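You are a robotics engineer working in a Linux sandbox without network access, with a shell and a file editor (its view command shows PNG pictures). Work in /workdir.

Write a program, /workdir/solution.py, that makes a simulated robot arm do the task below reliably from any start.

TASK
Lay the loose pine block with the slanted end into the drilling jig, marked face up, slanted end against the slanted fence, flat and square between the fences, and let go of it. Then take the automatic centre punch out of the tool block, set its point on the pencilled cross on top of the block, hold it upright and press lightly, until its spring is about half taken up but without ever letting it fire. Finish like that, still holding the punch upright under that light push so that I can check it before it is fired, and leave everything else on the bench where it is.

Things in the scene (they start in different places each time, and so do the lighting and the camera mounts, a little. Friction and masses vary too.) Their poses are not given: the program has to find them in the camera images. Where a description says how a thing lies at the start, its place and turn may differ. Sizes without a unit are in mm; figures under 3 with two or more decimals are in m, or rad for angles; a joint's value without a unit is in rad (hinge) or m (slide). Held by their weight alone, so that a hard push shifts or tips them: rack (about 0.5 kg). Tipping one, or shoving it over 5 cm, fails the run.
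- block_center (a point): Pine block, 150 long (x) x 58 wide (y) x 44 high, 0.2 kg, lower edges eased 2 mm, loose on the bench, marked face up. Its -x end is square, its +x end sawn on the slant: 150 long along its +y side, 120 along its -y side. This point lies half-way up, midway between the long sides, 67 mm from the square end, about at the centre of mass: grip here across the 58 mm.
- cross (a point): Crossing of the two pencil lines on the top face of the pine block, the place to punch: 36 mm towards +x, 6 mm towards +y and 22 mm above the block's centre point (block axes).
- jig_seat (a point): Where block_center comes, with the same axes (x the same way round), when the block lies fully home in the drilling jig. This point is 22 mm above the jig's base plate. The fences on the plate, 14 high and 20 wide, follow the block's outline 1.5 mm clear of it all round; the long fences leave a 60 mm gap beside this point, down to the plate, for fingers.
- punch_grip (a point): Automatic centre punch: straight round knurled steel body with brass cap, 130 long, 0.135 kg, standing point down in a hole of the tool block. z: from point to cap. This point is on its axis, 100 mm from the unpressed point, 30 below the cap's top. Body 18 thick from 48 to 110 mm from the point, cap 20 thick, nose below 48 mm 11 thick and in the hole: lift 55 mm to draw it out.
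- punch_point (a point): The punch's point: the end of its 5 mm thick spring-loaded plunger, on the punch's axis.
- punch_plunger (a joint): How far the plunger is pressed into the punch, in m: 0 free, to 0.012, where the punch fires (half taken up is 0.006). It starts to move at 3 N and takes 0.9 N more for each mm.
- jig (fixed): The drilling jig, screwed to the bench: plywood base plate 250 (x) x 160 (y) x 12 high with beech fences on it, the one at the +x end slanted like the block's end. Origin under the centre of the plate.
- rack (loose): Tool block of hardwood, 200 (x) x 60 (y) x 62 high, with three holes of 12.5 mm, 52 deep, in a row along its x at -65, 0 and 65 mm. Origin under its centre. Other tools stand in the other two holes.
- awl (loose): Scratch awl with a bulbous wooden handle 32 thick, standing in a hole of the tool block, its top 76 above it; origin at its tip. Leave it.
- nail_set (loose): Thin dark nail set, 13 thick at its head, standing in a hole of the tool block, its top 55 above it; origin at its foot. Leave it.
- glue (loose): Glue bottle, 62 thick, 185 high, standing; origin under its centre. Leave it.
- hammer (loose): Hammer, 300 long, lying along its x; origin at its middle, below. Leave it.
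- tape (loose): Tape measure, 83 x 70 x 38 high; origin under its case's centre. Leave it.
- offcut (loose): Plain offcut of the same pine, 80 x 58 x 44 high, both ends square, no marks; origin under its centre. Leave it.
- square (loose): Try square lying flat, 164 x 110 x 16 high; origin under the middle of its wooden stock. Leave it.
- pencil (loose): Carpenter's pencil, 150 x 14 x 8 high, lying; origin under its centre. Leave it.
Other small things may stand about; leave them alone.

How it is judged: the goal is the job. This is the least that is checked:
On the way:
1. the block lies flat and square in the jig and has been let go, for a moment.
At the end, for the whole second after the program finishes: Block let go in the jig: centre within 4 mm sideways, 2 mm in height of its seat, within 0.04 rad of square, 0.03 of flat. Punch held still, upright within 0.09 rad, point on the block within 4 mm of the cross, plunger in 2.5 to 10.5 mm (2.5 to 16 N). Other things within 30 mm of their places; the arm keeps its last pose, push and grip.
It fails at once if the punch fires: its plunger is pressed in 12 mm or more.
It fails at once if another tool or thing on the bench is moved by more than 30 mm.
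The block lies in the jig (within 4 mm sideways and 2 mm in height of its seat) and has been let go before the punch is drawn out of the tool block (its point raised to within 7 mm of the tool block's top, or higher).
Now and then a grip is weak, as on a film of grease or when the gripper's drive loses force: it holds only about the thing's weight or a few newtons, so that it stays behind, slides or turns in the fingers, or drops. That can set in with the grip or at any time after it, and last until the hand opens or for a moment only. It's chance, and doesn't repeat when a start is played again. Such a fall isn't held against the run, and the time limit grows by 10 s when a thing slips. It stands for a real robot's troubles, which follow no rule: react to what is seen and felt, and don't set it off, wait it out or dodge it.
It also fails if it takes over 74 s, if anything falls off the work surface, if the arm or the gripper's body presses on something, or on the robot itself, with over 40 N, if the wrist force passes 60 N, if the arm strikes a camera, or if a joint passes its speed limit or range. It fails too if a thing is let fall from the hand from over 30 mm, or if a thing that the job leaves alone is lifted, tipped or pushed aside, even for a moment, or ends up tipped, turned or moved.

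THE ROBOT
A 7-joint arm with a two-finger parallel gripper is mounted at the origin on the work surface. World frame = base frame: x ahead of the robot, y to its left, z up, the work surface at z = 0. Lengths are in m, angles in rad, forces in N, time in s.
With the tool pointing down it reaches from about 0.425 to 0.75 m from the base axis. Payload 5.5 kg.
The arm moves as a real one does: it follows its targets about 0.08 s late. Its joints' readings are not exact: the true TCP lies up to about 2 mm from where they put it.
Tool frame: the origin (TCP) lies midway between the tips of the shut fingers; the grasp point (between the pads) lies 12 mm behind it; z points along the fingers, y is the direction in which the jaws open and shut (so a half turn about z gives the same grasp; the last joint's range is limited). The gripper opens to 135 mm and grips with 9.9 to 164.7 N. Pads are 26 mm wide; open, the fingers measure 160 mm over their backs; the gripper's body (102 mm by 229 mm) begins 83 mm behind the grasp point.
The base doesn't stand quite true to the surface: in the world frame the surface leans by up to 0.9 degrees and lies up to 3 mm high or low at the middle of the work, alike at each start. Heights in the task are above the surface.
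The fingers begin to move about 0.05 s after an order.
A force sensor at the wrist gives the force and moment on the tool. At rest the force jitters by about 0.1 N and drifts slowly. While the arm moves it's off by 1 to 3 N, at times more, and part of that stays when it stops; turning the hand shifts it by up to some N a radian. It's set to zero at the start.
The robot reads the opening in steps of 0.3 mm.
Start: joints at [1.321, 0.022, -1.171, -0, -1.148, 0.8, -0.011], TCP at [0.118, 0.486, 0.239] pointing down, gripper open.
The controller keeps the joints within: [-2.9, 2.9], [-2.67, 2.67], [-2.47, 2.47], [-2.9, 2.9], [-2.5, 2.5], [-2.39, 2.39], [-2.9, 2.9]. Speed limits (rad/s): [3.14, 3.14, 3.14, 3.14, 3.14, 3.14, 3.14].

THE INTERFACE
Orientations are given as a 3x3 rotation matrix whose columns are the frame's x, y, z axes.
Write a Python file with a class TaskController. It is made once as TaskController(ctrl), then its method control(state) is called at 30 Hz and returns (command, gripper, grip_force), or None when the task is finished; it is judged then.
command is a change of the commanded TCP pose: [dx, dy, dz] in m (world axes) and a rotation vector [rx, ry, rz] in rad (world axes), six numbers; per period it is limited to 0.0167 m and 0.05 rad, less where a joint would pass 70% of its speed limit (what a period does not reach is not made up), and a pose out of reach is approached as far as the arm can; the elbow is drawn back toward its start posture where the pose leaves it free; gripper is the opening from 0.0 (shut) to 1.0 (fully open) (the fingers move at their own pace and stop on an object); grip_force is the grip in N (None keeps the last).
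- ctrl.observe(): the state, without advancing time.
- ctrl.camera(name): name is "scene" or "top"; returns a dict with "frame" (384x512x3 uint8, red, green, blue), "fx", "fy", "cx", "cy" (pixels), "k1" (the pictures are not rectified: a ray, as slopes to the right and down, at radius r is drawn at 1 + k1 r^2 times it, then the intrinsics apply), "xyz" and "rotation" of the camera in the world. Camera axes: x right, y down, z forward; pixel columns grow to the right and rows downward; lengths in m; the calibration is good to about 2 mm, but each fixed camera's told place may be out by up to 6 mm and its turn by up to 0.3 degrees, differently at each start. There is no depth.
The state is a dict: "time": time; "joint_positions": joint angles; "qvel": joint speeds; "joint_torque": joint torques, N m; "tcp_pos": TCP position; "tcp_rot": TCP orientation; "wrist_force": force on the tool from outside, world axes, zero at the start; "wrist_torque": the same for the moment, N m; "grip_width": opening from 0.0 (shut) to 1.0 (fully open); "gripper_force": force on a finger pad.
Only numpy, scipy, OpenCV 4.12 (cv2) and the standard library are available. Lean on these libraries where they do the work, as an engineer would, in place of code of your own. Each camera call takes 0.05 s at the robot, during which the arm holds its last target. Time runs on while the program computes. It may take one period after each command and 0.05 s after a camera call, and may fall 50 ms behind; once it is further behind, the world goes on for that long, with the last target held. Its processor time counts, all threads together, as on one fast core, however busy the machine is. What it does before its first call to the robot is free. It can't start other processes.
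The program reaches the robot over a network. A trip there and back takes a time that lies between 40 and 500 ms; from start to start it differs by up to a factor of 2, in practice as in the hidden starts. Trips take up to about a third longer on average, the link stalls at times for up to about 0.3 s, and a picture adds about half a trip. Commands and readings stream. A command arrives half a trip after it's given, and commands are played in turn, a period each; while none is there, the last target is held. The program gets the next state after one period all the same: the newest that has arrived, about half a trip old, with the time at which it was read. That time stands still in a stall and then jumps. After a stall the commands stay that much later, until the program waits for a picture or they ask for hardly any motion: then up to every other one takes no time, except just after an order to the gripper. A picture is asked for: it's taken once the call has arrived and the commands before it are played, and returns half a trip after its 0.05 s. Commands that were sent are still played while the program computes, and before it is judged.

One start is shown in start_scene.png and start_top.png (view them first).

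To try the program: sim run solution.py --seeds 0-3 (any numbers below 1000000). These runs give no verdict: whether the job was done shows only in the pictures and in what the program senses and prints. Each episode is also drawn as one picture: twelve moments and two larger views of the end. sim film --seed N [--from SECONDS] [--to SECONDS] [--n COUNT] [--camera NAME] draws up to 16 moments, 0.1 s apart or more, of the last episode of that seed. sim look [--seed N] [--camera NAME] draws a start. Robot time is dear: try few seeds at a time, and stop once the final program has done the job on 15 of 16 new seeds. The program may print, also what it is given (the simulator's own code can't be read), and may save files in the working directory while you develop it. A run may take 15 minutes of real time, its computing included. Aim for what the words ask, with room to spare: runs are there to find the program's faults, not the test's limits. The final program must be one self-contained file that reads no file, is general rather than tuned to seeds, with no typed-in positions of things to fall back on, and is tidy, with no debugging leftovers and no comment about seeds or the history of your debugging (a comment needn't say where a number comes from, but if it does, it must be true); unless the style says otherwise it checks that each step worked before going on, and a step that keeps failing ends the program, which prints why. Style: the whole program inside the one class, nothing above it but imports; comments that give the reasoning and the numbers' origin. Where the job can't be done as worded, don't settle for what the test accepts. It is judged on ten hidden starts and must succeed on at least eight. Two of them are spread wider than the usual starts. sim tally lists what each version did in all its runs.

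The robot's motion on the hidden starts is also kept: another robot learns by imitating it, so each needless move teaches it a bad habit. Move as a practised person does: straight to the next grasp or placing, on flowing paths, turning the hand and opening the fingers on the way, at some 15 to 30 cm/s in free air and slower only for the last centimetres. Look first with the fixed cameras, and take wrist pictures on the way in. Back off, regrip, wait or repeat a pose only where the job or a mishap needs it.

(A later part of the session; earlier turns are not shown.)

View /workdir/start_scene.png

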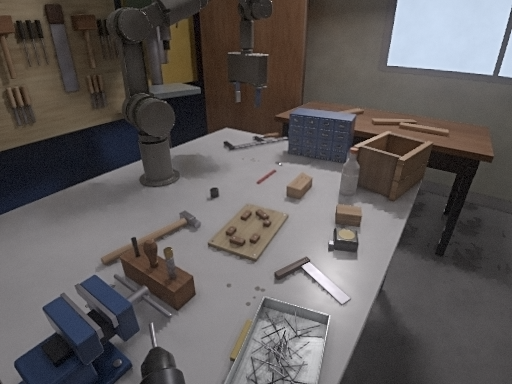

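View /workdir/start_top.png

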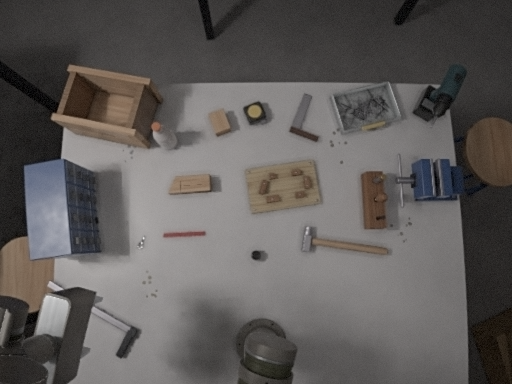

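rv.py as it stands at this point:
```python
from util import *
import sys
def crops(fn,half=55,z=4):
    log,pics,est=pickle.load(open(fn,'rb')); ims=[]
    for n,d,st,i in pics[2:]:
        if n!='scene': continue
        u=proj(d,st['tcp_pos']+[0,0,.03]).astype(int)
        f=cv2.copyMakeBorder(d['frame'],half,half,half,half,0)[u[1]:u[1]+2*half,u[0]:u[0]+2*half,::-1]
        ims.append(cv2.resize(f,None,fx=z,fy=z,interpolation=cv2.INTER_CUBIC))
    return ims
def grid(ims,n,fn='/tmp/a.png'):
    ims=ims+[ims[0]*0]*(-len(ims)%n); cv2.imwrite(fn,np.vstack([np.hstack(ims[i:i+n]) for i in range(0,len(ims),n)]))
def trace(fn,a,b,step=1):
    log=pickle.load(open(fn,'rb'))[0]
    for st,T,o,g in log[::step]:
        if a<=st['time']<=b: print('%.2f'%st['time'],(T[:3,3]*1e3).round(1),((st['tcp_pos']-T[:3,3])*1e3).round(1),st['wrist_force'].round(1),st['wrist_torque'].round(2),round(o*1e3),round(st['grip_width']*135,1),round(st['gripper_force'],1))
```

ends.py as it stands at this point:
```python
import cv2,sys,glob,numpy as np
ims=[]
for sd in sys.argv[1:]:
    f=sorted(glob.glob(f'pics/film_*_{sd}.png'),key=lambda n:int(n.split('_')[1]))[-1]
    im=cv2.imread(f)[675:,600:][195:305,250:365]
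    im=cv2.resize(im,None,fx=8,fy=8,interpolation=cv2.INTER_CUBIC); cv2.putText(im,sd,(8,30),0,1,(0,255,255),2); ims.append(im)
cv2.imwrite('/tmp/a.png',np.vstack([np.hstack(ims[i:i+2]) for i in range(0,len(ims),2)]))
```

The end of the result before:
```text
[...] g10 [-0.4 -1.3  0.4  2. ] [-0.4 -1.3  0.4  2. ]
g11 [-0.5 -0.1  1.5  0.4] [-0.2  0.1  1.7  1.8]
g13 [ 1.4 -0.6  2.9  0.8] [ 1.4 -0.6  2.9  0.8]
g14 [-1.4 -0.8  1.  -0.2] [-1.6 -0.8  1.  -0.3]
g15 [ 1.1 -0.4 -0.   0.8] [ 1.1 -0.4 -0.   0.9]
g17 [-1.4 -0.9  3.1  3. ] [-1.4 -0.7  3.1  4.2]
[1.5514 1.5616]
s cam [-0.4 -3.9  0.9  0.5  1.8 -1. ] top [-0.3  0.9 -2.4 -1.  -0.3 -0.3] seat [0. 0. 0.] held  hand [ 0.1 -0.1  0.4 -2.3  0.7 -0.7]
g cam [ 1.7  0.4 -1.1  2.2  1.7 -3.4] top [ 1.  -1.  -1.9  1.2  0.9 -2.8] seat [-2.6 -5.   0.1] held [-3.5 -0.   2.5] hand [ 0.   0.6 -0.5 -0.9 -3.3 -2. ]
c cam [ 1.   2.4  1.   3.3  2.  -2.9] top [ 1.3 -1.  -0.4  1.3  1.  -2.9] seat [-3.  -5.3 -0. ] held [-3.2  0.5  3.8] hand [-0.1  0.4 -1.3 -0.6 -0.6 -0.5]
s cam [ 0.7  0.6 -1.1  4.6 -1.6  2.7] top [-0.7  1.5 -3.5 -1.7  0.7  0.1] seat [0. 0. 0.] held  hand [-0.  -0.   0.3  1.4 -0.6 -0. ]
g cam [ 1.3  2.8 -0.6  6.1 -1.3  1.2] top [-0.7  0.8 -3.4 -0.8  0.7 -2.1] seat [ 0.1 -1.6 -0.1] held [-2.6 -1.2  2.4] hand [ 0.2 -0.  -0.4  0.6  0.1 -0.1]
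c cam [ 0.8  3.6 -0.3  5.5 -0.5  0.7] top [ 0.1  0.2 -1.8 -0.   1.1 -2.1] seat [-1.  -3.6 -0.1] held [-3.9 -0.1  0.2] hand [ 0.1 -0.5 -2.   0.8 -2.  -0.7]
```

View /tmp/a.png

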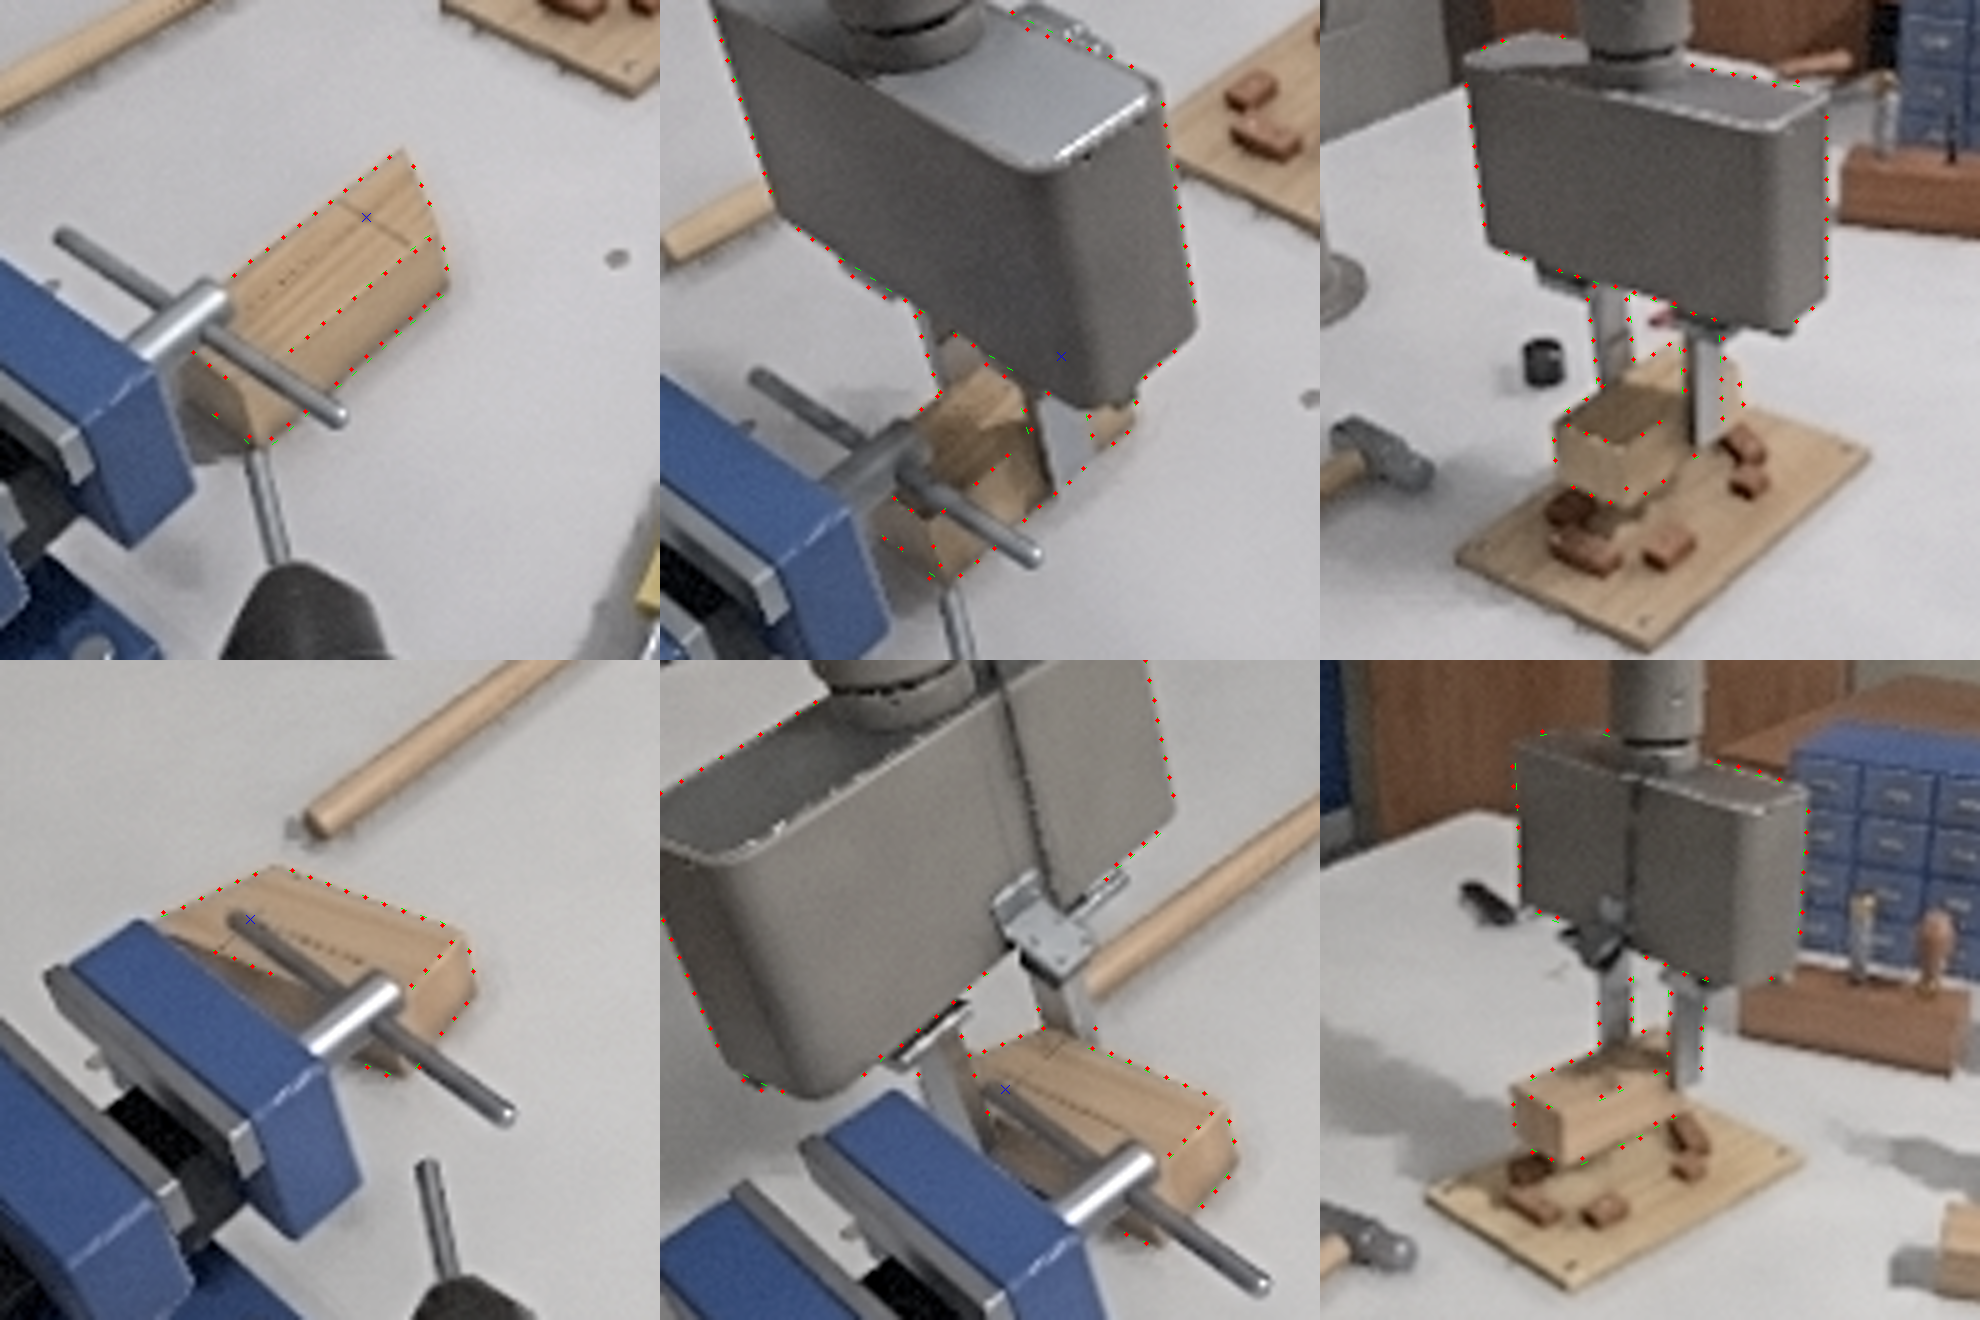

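```bash
cd /workdir && python3 -c "
from rv import *
trace('data/k1191.pkl',8.6,11.4,2); print(); trace('data/k1089.pkl',9.9,16.4,2)"; python3 ends.py 1191 1089 1126 1068
```

View /tmp/a.png

```text
8.65 [487.9 -73.6  72.3] [-0.2  1.7  4.9] [ 0.4  0.2 -1.8] [0.08 0.01 0.01] 0 57.8 30.0
8.72 [488.  -73.8  71.6] [-1.2  1.3  3.8] [-0.1 -0.4 -2. ] [-0.02  0.04 -0.  ] 0 57.8 30.0
9.01 [488.3 -74.2  68.3] [-0.9  1.3  5.5] [ 0.5 -0.1 -2. ] [ 0.01 -0.   -0.01] 0 57.8 30.0
9.08 [488.6 -74.7  62.6] [-0.8  1.7 11. ] [ 0.2 -0.1 -2.2] [ 0.01  0.01 -0.  ] 0 57.8 30.0
9.15 [488.7 -75.   57.5] [-0.5  1.8 15.6] [ 0.1  0.3 -1.2] [0.01 0.03 0.  ] 0 57.8 30.0
9.22 [488.6 -75.3  57.5] [ 0.5  1.5 13.3] [0.8 0.4 0.8] [ 0.04 -0.03  0.01] 0 57.8 30.0
9.28 [488.4 -75.1  54.5] [ 1.2 -0.3 11.1] [ 1.4 -0.8 -1. ] [-0.06 -0.01 -0.  ] 0 57.8 30.0
9.35 [488.4 -74.6  52.2] [ 0.8 -1.8  8.5] [ 0.1 -1.1 -3.3] [-0.01  0.01 -0.  ] 0 57.8 30.0
9.42 [488.6 -74.1  51.2] [-0.1 -2.8  7.3] [ 0.2 -1.3 -0.6] [-0.11  0.06  0.01] 0 57.8 30.0
9.48 [488.8 -74.1  50.2] [-0.4 -2.1  5.7] [-0.2 -0.9 -1.4] [0.01 0.01 0.  ] 0 57.8 30.0
9.54 [488.9 -74.4  49.2] [-0.4 -0.9  4.6] [-0.2  0.3 -2.4] [0.04 0.04 0.  ] 0 57.8 30.0
9.62 [488.9 -74.8  48.3] [-0.3  0.   3.9] [ 0.3 -0.2 -2.3] [0.02 0.01 0.01] 0 57.8 30.0
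9.68 [488.9 -75.1  47.3] [-0.   0.5  3.6] [ 0.7 -0.1 -2.2] [0.01 0.01 0.02] 0 57.8 30.0
9.75 [488.8 -75.3  46.4] [0.3 0.8 3.5] [ 0.9  0.2 -1.8] [0.01 0.01 0.01] 0 57.8 30.0
9.80 [488.7 -75.4  45.5] [0.3 0.9 3.6] [ 0.3 -0.1 -2.4] [-0.01  0.01 -0.01] 0 57.8 30.0
9.88 [488.7 -75.4  44.5] [0.3 0.6 3.3] [ 0.2 -0.2 -1.9] [-0.01  0.01  0.  ] 0 57.8 30.0
9.95 [488.7 -75.3  43.6] [0.2 0.4 3.3] [ 0.3 -0.4 -2.1] [-0.01  0.01  0.  ] 0 57.8 30.0
10.02 [488.8 -75.3  42.7] [0.1 0.2 3.3] [ 0.3 -0.3 -1.3] [-0.03 -0.04  0.02] 0 57.8 30.0
10.08 [488.7 -75.2  41.7] [0.7 0.  3.5] [ 1.4 -0.4  0.5] [ 0.07 -0.25 -0.06] 0 57.8 30.0
10.15 [488.5 -75.2  41.3] [1.3 0.  3.2] [ 2.6 -0.5 -1.1] [-0.  -0.5 -0.1] 0 57.8 30.0
10.22 [488.6 -75.2  40.3] [1.3 0.1 3.1] [ 3.1 -0.2 -0.8] [ 0.01 -0.77 -0.18] 0 57.8 30.0
10.26 [488.8 -75.2  39.4] [1.1 0.1 3.5] [ 3.6 -0.4 -1.5] [-0.01 -0.92 -0.22] 0 57.8 30.0
10.35 [489.5 -75.3  38.5] [0.3 0.2 3.5] [ 4.7 -0.3 -0.8] [ 0.   -1.17 -0.28] 0 57.8 30.0
10.41 [490.3 -75.4  37.5] [-0.4  0.3  3.9] [ 4.9 -0.6 -0.4] [-0.   -1.23 -0.29] 0 57.8 30.0
10.48 [491.1 -75.4  36.7] [-1.2  0.2  3.5] [ 4.3  0.2 -1. ] [ 0.01 -1.17 -0.28] 0 57.8 30.0
10.55 [491.7 -75.3  35.9] [-1.8  0.2  3.1] [ 3.5  0.3 -1.4] [ 0.   -0.87 -0.22] 0 57.8 30.0
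10.61 [492.1 -75.4  35.2] [-2.   0.2  2.7] [ 2.2  0.  -0.8] [ 0.01 -0.61 -0.16] 0 57.8 30.0
10.68 [492.2 -75.4  34.6] [-2.1  0.2  1.8] [ 1.3 -0.1 -1.9] [ 0.01 -0.23 -0.06] 0 57.8 30.0
10.75 [492.2 -75.4  34.1] [-2.   0.2  1.3] [ 0.5 -0.1 -2.4] [0.01 0.03 0.  ] 0 57.8 30.0
10.82 [492.1 -75.4  33.7] [-1.7  0.2  1.2] [-0.3  0.1 -2.5] [ 0.    0.01 -0.  ] 0 57.8 30.0
10.88 [492.  -75.4  33.3] [-1.1  0.1  1.4] [ 0.1 -0.2 -2.2] [-0.    0.01  0.01] 0 57.8 30.0
10.95 [491.7 -75.3  32.9] [-0.5  0.   1.7] [ 0.4 -0.4 -2.3] [-0.01  0.02 -0.  ] 0 57.8 30.0
11.01 [491.5 -75.3  32.5] [ 0.3 -0.1  2. ] [ 0.7 -0.1 -1.4] [-0.   -0.05  0.01] 0 57.8 30.0
11.07 [491.2 -75.2  32.1] [ 0.9 -0.2  1.9] [-0.1  0.6  0.4] [ 0.04 -0.05  0.02] 0 57.8 30.0
11.14 [491.2 -75.2  32.1] [ 0.9 -0.2  1.5] [-0.4  3.7  8.8] [ 0.4  -0.08  0.05] 82 57.8 30.0
11.22 [491.2 -75.2  32.1] [ 0.9 -0.1  1.4] [-2.7  5.5 23.7] [0.81 0.13 0.07] 82 57.8 30.0
11.28 [491.2 -75.2  32.1] [ 0.6 -0.2  1. ] [ 0.1 -1.  -0.5] [-0.15  0.01 -0.01] 82 59.4 0.0
11.34 [491.2 -75.2  32.6] [ 0.  -0.1 -0.4] [ 0.4  0.8 -0.4] [0.05 0.   0.01] 82 67.2 0.0

10.18 [448.1 116.6  79.2] [-0.9  0.7  2.8] [-0.8  1.  -1.7] [ 0.16 -0.    0.03] 0 58.1 29.8
10.24 [449.  116.4  74.5] [-1.8  0.9  7.2] [-0.7  1.4 -0.5] [ 0.21 -0.01  0.04] 0 58.1 29.8
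10.31 [449.9 116.2  68.5] [-2.3  0.6 11.7] [-0.7  0.9 -0.9] [0.15 0.04 0.03] 0 58.1 29.8
10.38 [450.1 116.1  63.8] [-1.4  0.3 13.5] [-0.8  1.1 -0. ] [ 0.14 -0.01  0.02] 0 58.1 29.8
10.44 [450.  116.1  61.1] [ 0.   0.1 11. ] [-0.4  0.9 -1.3] [ 0.21 -0.09  0.03] 0 58.1 29.8
10.51 [449.8 116.1  58.8] [ 0.6 -0.2  7.7] [-1.1  0.4 -2.8] [ 0.17 -0.05  0.03] 0 58.1 29.8
10.57 [449.8 116.1  57.2] [ 0.5 -0.2  5.4] [-0.8  1.3 -1.2] [ 0.18 -0.03  0.02] 0 58.1 29.8
10.64 [449.9 116.1  56.2] [ 0.1 -0.1  3.9] [-0.9  0.2 -1.7] [ 0.18 -0.01  0.02] 0 58.1 29.8
10.71 [449.9 116.   55.3] [-0.1  0.1  3.2] [-0.6  0.7 -1.1] [ 0.19 -0.01  0.03] 0 58.1 29.8
10.78 [450.  116.   54.4] [-0.   0.2  2.9] [-0.2  1.  -1.7] [ 0.18 -0.01  0.03] 0 58.1 29.8
10.84 [450.  115.9  53.4] [0.2 0.3 2.9] [-0.6  0.9 -1.3] [ 0.18 -0.02  0.02] 0 58.1 29.8
10.91 [449.9 115.9  53. ] [0.3 0.3 2.5] [-1.4  1.7  7.3] [0.21 0.34 0.01] 0 58.1 29.9
10.97 [450.1 115.9  53.6] [0.1 0.4 1.7] [-2.9  1.1 18.3] [ 0.11  1.13 -0.05] 0 58.1 29.9
11.04 [450.6 115.8  55.1] [-0.3  0.4  0.1] [-4.4  1.1 24.3] [ 0.03  1.75 -0.08] 0 58.1 29.9
11.10 [451.2 115.8  56.8] [-0.8  0.4 -1.6] [-4.7  1.1 24. ] [ 0.03  1.76 -0.08] 0 58.1 29.9
11.18 [451.7 115.8  58.5] [-1.4  0.4 -3.3] [-4.6  1.1 24. ] [ 0.03  1.76 -0.07] 0 58.1 29.9
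11.24 [452.2 115.8  60.2] [-1.9  0.4 -5. ] [-4.7  1.  22.3] [ 0.01  1.74 -0.09] 0 58.1 29.9
11.30 [452.6 115.8  61.3] [-1.7  0.6 -5.9] [-2.1  0.6  7.7] [ 0.01  0.66 -0.03] 0 58.1 29.9
11.38 [452.6 115.8  61.5] [-0.9  0.8 -5.7] [-0.9  0.5 -2.4] [0.17 0.09 0.03] 0 58.1 29.8
11.43 [452.7 115.8  59.7] [-0.   1.1 -2.5] [-0.2  0.9 -1.4] [ 0.19 -0.08  0.04] 0 58.1 29.8
11.51 [452.7 115.8  57.9] [-0.   1.1  1.1] [-0.7  1.  -1.2] [ 0.17 -0.01  0.04] 0 58.1 29.8
11.57 [452.7 115.7  56.6] [0.  0.8 2.6] [-0.8  1.1 -1.9] [ 0.19 -0.01  0.03] 0 58.1 29.8
11.64 [452.7 115.7  55.7] [-0.1  0.4  3.1] [-0.5  0.7 -1.9] [ 0.15 -0.01  0.04] 0 58.1 29.8
11.71 [452.6 115.6  54.8] [0.5 0.6 3.7] [-0.2  1.2 -1.8] [ 0.18 -0.01  0.02] 0 58.1 29.8
11.78 [452.3 115.4  53.8] [1.4 0.9 4.4] [-0.4  0.9 -2. ] [ 0.18 -0.03  0.03] 0 58.1 29.8
11.83 [452.  115.3  53.6] [2.  1.1 4.6] [-0.4  1.2 -2.2] [ 0.18 -0.01  0.02] 0 58.1 29.8
11.91 [452.  115.3  52.8] [1.4 0.9 4.4] [-0.2  1.1 -2.5] [ 0.2  -0.05  0.03] 0 58.1 29.8
11.97 [452.5 115.4  51.8] [-0.6  0.4  4. ] [-0.6  0.9 -2.7] [ 0.17 -0.01  0.03] 0 58.1 29.8
12.04 [452.9 115.5  51.9] [-1.5  0.2  3.1] [-2.5  2.  12.5] [ 0.23  0.81 -0.03] 0 58.1 29.9
12.11 [452.9 115.5  52.6] [-0.8  0.4  2. ] [-1.7 -1.2  6.1] [-0.52  0.46  0.13] 0 58.1 29.8
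12.18 [453.1 115.5  54.1] [-0.8  0.4  0.1] [-1.7 -3.3 16. ] [-1.13  0.77  0.16] 0 58.1 29.8
12.24 [453.3 115.4  56. ] [-0.9  0.4 -1.8] [-1.7 -3.6 16.6] [-1.15  0.74  0.16] 0 58.1 29.8
12.31 [453.5 115.4  57.8] [-1.1  0.5 -3.7] [-1.5 -3.4 18.3] [-1.16  0.68  0.16] 0 58.1 29.8
12.38 [453.6 115.3  59.6] [-1.2  0.3 -5.5] [-1.7 -2.4  4.9] [-0.76  0.44  0.16] 0 58.1 29.8
12.44 [453.8 115.3  60.7] [-1.1  0.2 -6.5] [-4.3 -3.  -3.5] [-0.81  0.91  0.14] 0 58.1 29.7
12.51 [453.8 115.3  61. ] [-0.3  0.4 -5.1] [-0.2  0.7 -1.8] [ 0.26 -0.07  0.03] 0 58.1 29.8
12.57 [453.8 115.3  59.2] [ 1.3  0.8 -0.8] [-1.   1.  -1.4] [ 0.19 -0.07  0.04] 0 58.1 29.8
12.64 [453.8 115.3  57.6] [1.8 1.  2.5] [-0.8  1.4 -1.4] [ 0.18 -0.03  0.04] 0 58.1 29.8
12.71 [453.8 115.2  56.4] [1.8 1.  3.7] [-1.2  0.9 -2.1] [0.18 0.06 0.03] 0 58.1 29.8
12.78 [453.5 115.   55.5] [1.9 1.2 4.2] [-0.7  0.9 -2.1] [ 0.18 -0.03  0.02] 0 58.1 29.8
12.84 [453.2 114.8  54.7] [2.  1.4 4.6] [-1.2  0.5 -1.9] [ 0.18 -0.01  0.03] 0 58.1 29.8
12.90 [453.  114.7  54.5] [2.1 1.4 4.6] [-1.2  0.7 -1.9] [0.19 0.   0.03] 0 58.1 29.8
12.97 [453.3 114.7  53.7] [0.8 1.1 4.4] [-1.6  1.4 -2.3] [ 0.2  -0.01  0.04] 0 58.1 29.8
13.04 [453.9 114.9  52.8] [-1.3  0.6  4. ] [-1.4  0.5 -2.1] [ 0.17 -0.02  0.03] 0 58.1 29.8
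13.11 [454.5 115.   51.8] [-2.4  0.3  3.9] [-1.2  0.8 -2.2] [0.17 0.02 0.04] 0 58.1 29.8
13.18 [454.7 115.   50.9] [-2.1  0.4  4.2] [-0.3  1.1 -0.7] [ 0.19 -0.03  0.03] 0 58.1 29.8
13.24 [454.7 115.   50.9] [-2.2  0.4  3.1] [-0.4 -0.6  9.3] [-0.44  0.2   0.08] 0 58.1 29.8
13.31 [454.7 115.   51.6] [-1.8  0.3  1.9] [-0.4 -2.1 10.1] [-0.82  0.29  0.18] 0 58.1 29.8
13.38 [454.7 115.   53.2] [-1.5  0.  -0.3] [ 0.4 -2.3  1.8] [-0.83 -0.23  0.28] 0 58.1 29.7
13.39 [454.8 115.   55. ] [-1.5  0.  -2.2] [ 0.8 -2.1  1.7] [-0.81 -0.31  0.3 ] 0 58.1 29.7
13.51 [454.8 115.   56.9] [-1.4 -0.  -4.3] [ 0.  -2.8  2. ] [-1.   -0.05  0.3 ] 0 58.1 29.7
13.57 [454.9 115.   58.6] [-1.5  0.  -6.2] [ 0.3 -2.5  2.2] [-0.98 -0.12  0.3 ] 0 58.1 29.7
13.64 [454.9 115.   59.8] [-1.5  0.  -7.4] [-0.4 -2.6 -1.1] [-0.91 -0.06  0.3 ] 0 58.1 29.7
13.71 [454.9 115.   60.1] [-1.4  0.1 -6.9] [-4.7 -3.9 -3.3] [-1.25  0.95  0.22] 0 58.1 29.7
13.78 [454.6 114.5  58.5] [-0.9  0.6 -3.6] [-4.7 -3.6 -2.8] [-1.04  1.1   0.18] 0 58.1 29.7
13.83 [454.5 114.4  57.1] [ 0.6  1.1 -0.6] [-0.2  1.1 -1.6] [ 0.27 -0.04  0.03] 0 58.1 29.8
13.91 [454.5 114.4  56.1] [1.8 1.5 1.6] [-0.2  1.3 -0.8] [ 0.23 -0.11  0.03] 0 58.1 29.8
13.97 [454.1 114.   55.1] [2.1 1.8 2.5] [-1.1  0.3 -1.7] [0.18 0.01 0.02] 0 58.1 29.8
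14.04 [453.7 113.7  54.2] [2.6 2.2 3.4] [-1.   0.7 -1.9] [0.18 0.05 0.02] 0 58.1 29.8
14.11 [453.5 113.5  53.3] [2.8 2.4 4.4] [-0.8  0.9 -1.5] [ 0.2  -0.04  0.03] 0 58.1 29.8
14.18 [453.3 113.5  53. ] [2.9 2.1 4.6] [ 0.1  1.3 -0.7] [ 0.23 -0.22  0.04] 0 58.1 29.8
14.24 [453.6 113.7  52. ] [1.5 1.2 4.3] [-1.1  0.5 -1.8] [ 0.19 -0.03  0.04] 0 58.1 29.8
14.31 [454.3 114.   51.1] [-0.7  0.2  3.9] [-1.1  0.3 -1.7] [ 0.16 -0.01  0.04] 0 58.1 29.8
14.38 [455.  114.3  50.2] [-2.4 -0.4  3.9] [-0.7  0.7 -0.3] [ 0.15 -0.07  0.02] 0 58.1 29.8
14.44 [455.5 114.5  50.2] [-2.9 -0.7  3.6] [0.3 0.9 3.2] [ 0.05 -0.26  0.01] 0 58.1 29.8
14.49 [455.6 114.5  50.2] [-2.7 -0.6  3.2] [1.5 0.3 5.2] [-0.07 -0.32  0.02] 0 58.1 29.8
14.49 [455.6 114.6  50.2] [-2.7 -0.7  3.2] [1.5 0.3 5.2] [-0.07 -0.32  0.02] 0 58.1 29.8
14.49 [455.7 114.6  50.2] [-2.8 -0.7  3.2] [1.5 0.3 5.2] [-0.07 -0.32  0.02] 0 58.1 29.8
14.71 [455.4 114.5  49.9] [-1.2 -0.2  1.3] [-1.3 -1.4  1.7] [-0.63  0.29  0.23] 0 58.1 29.7
14.77 [455.1 114.4  49.5] [-0.8 -0.1  1.6] [-1.8 -1.8  2.1] [-0.78  0.46  0.26] 0 58.1 29.7
14.81 [454.8 114.2  49. ] [-0.5  0.1  2. ] [-2.3 -2.5  1.8] [-0.88  0.53  0.3 ] 0 58.1 29.7
14.81 [454.6 113.9  48.5] [-0.3  0.4  2.5] [-2.3 -2.5  1.8] [-0.88  0.53  0.3 ] 0 58.1 29.7
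14.81 [454.5 113.7  48.1] [-0.1  0.6  2.9] [-2.3 -2.5  1.8] [-0.88  0.53  0.3 ] 0 58.1 29.7
15.04 [454.3 113.5  47.6] [0.4 1.  1.9] [-1.3 -2.2  3.2] [-0.94  0.38  0.34] 0 58.1 29.7
15.11 [454.2 112.9  46.9] [0.6 1.5 2.3] [-0.3 -4.3  2.3] [-1.37  0.03  0.56] 0 58.1 29.7
15.18 [454.2 112.5  46.5] [0.7 1.9 2.3] [ 0.2 -2.9  2.8] [-1.12 -0.11  0.55] 0 58.1 29.7
15.24 [454.3 112.1  45.8] [0.6 2.4 2.4] [ 0.8 -3.2  0.2] [-1.1  -0.34  0.53] 0 57.8 29.7
15.30 [454.7 111.4  44.8] [0.3 2.7 2.8] [ 2.3 -2.7  0.1] [-0.89 -0.72  0.77] 0 57.8 29.7
15.38 [455.3 111.   43.9] [-0.2  2.8  2.9] [ 3.4 -1.7 -0.3] [-0.55 -1.    0.7 ] 0 57.8 29.7
15.44 [456.1 110.9  43.2] [-0.9  2.5  3. ] [ 4.   0.  -0.7] [-0.13 -1.25  0.59] 0 57.8 29.8
15.51 [457.  110.9  42.5] [-1.8  2.1  3.2] [ 4.6  0.6 -1. ] [ 0.04 -1.33  0.54] 0 57.8 29.8
15.57 [458.  111.2  41.9] [-3.   1.1  3.3] [ 4.   1.2 -0.8] [ 0.11 -1.25  0.5 ] 0 57.8 29.8
15.64 [458.8 111.6  41.4] [-3.8  0.   3.3] [ 2.5  0.8 -0.6] [ 0.22 -0.89  0.36] 0 57.8 29.8
15.71 [459.1 112.4  41.3] [-3.8 -1.1  3.2] [-0.5  4.  -0.8] [ 1.1  -0.14  0.06] 0 58.1 29.9
15.78 [459.  113.1  41.3] [-3.3 -2.1  3.2] [-4.1  4.4 -0.9] [1.11 0.92 0.01] 0 57.8 29.9
15.84 [458.4 113.9  41.1] [-2.7 -2.9  2.9] [-6.4  6.5  1. ] [1.5  1.37 0.09] 0 57.8 29.9
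15.91 [457.7 114.6  40.6] [-1.9 -3.5  2.1] [-7.   4.5  1. ] [1.29 1.59 0.09] 0 57.8 29.9
15.97 [457.7 114.6  40.6] [-1.9 -3.6  1.4] [-13.9   1.   35.2] [-0.03  2.94  0.03] 82 57.8 29.8
16.04 [457.7 114.6  40.6] [-2.  -3.7  1.3] [-16.4  -1.6  38.5] [-0.68  3.63 -0.06] 82 57.8 29.8
16.11 [457.7 114.6  40.6] [-1.9 -3.6  1.3] [-16.7  -1.5  38.5] [-0.69  3.69 -0.06] 82 57.8 29.8
16.18 [457.7 114.6  40.6] [-1.9 -3.7  1.4] [-16.9  -1.6  38.8] [-0.68  3.7   0.06] 82 57.8 29.8
16.24 [457.7 114.6  40.6] [-1.8 -3.6  1.1] [-0.8  0.8 -4.6] [0.17 0.02 0.01] 82 59.4 0.3
16.30 [457.7 114.6  40.7] [-0.6 -3.3  1.1] [-0.5  0.9 -0.7] [ 0.14 -0.03  0.04] 82 67.5 0.0
```

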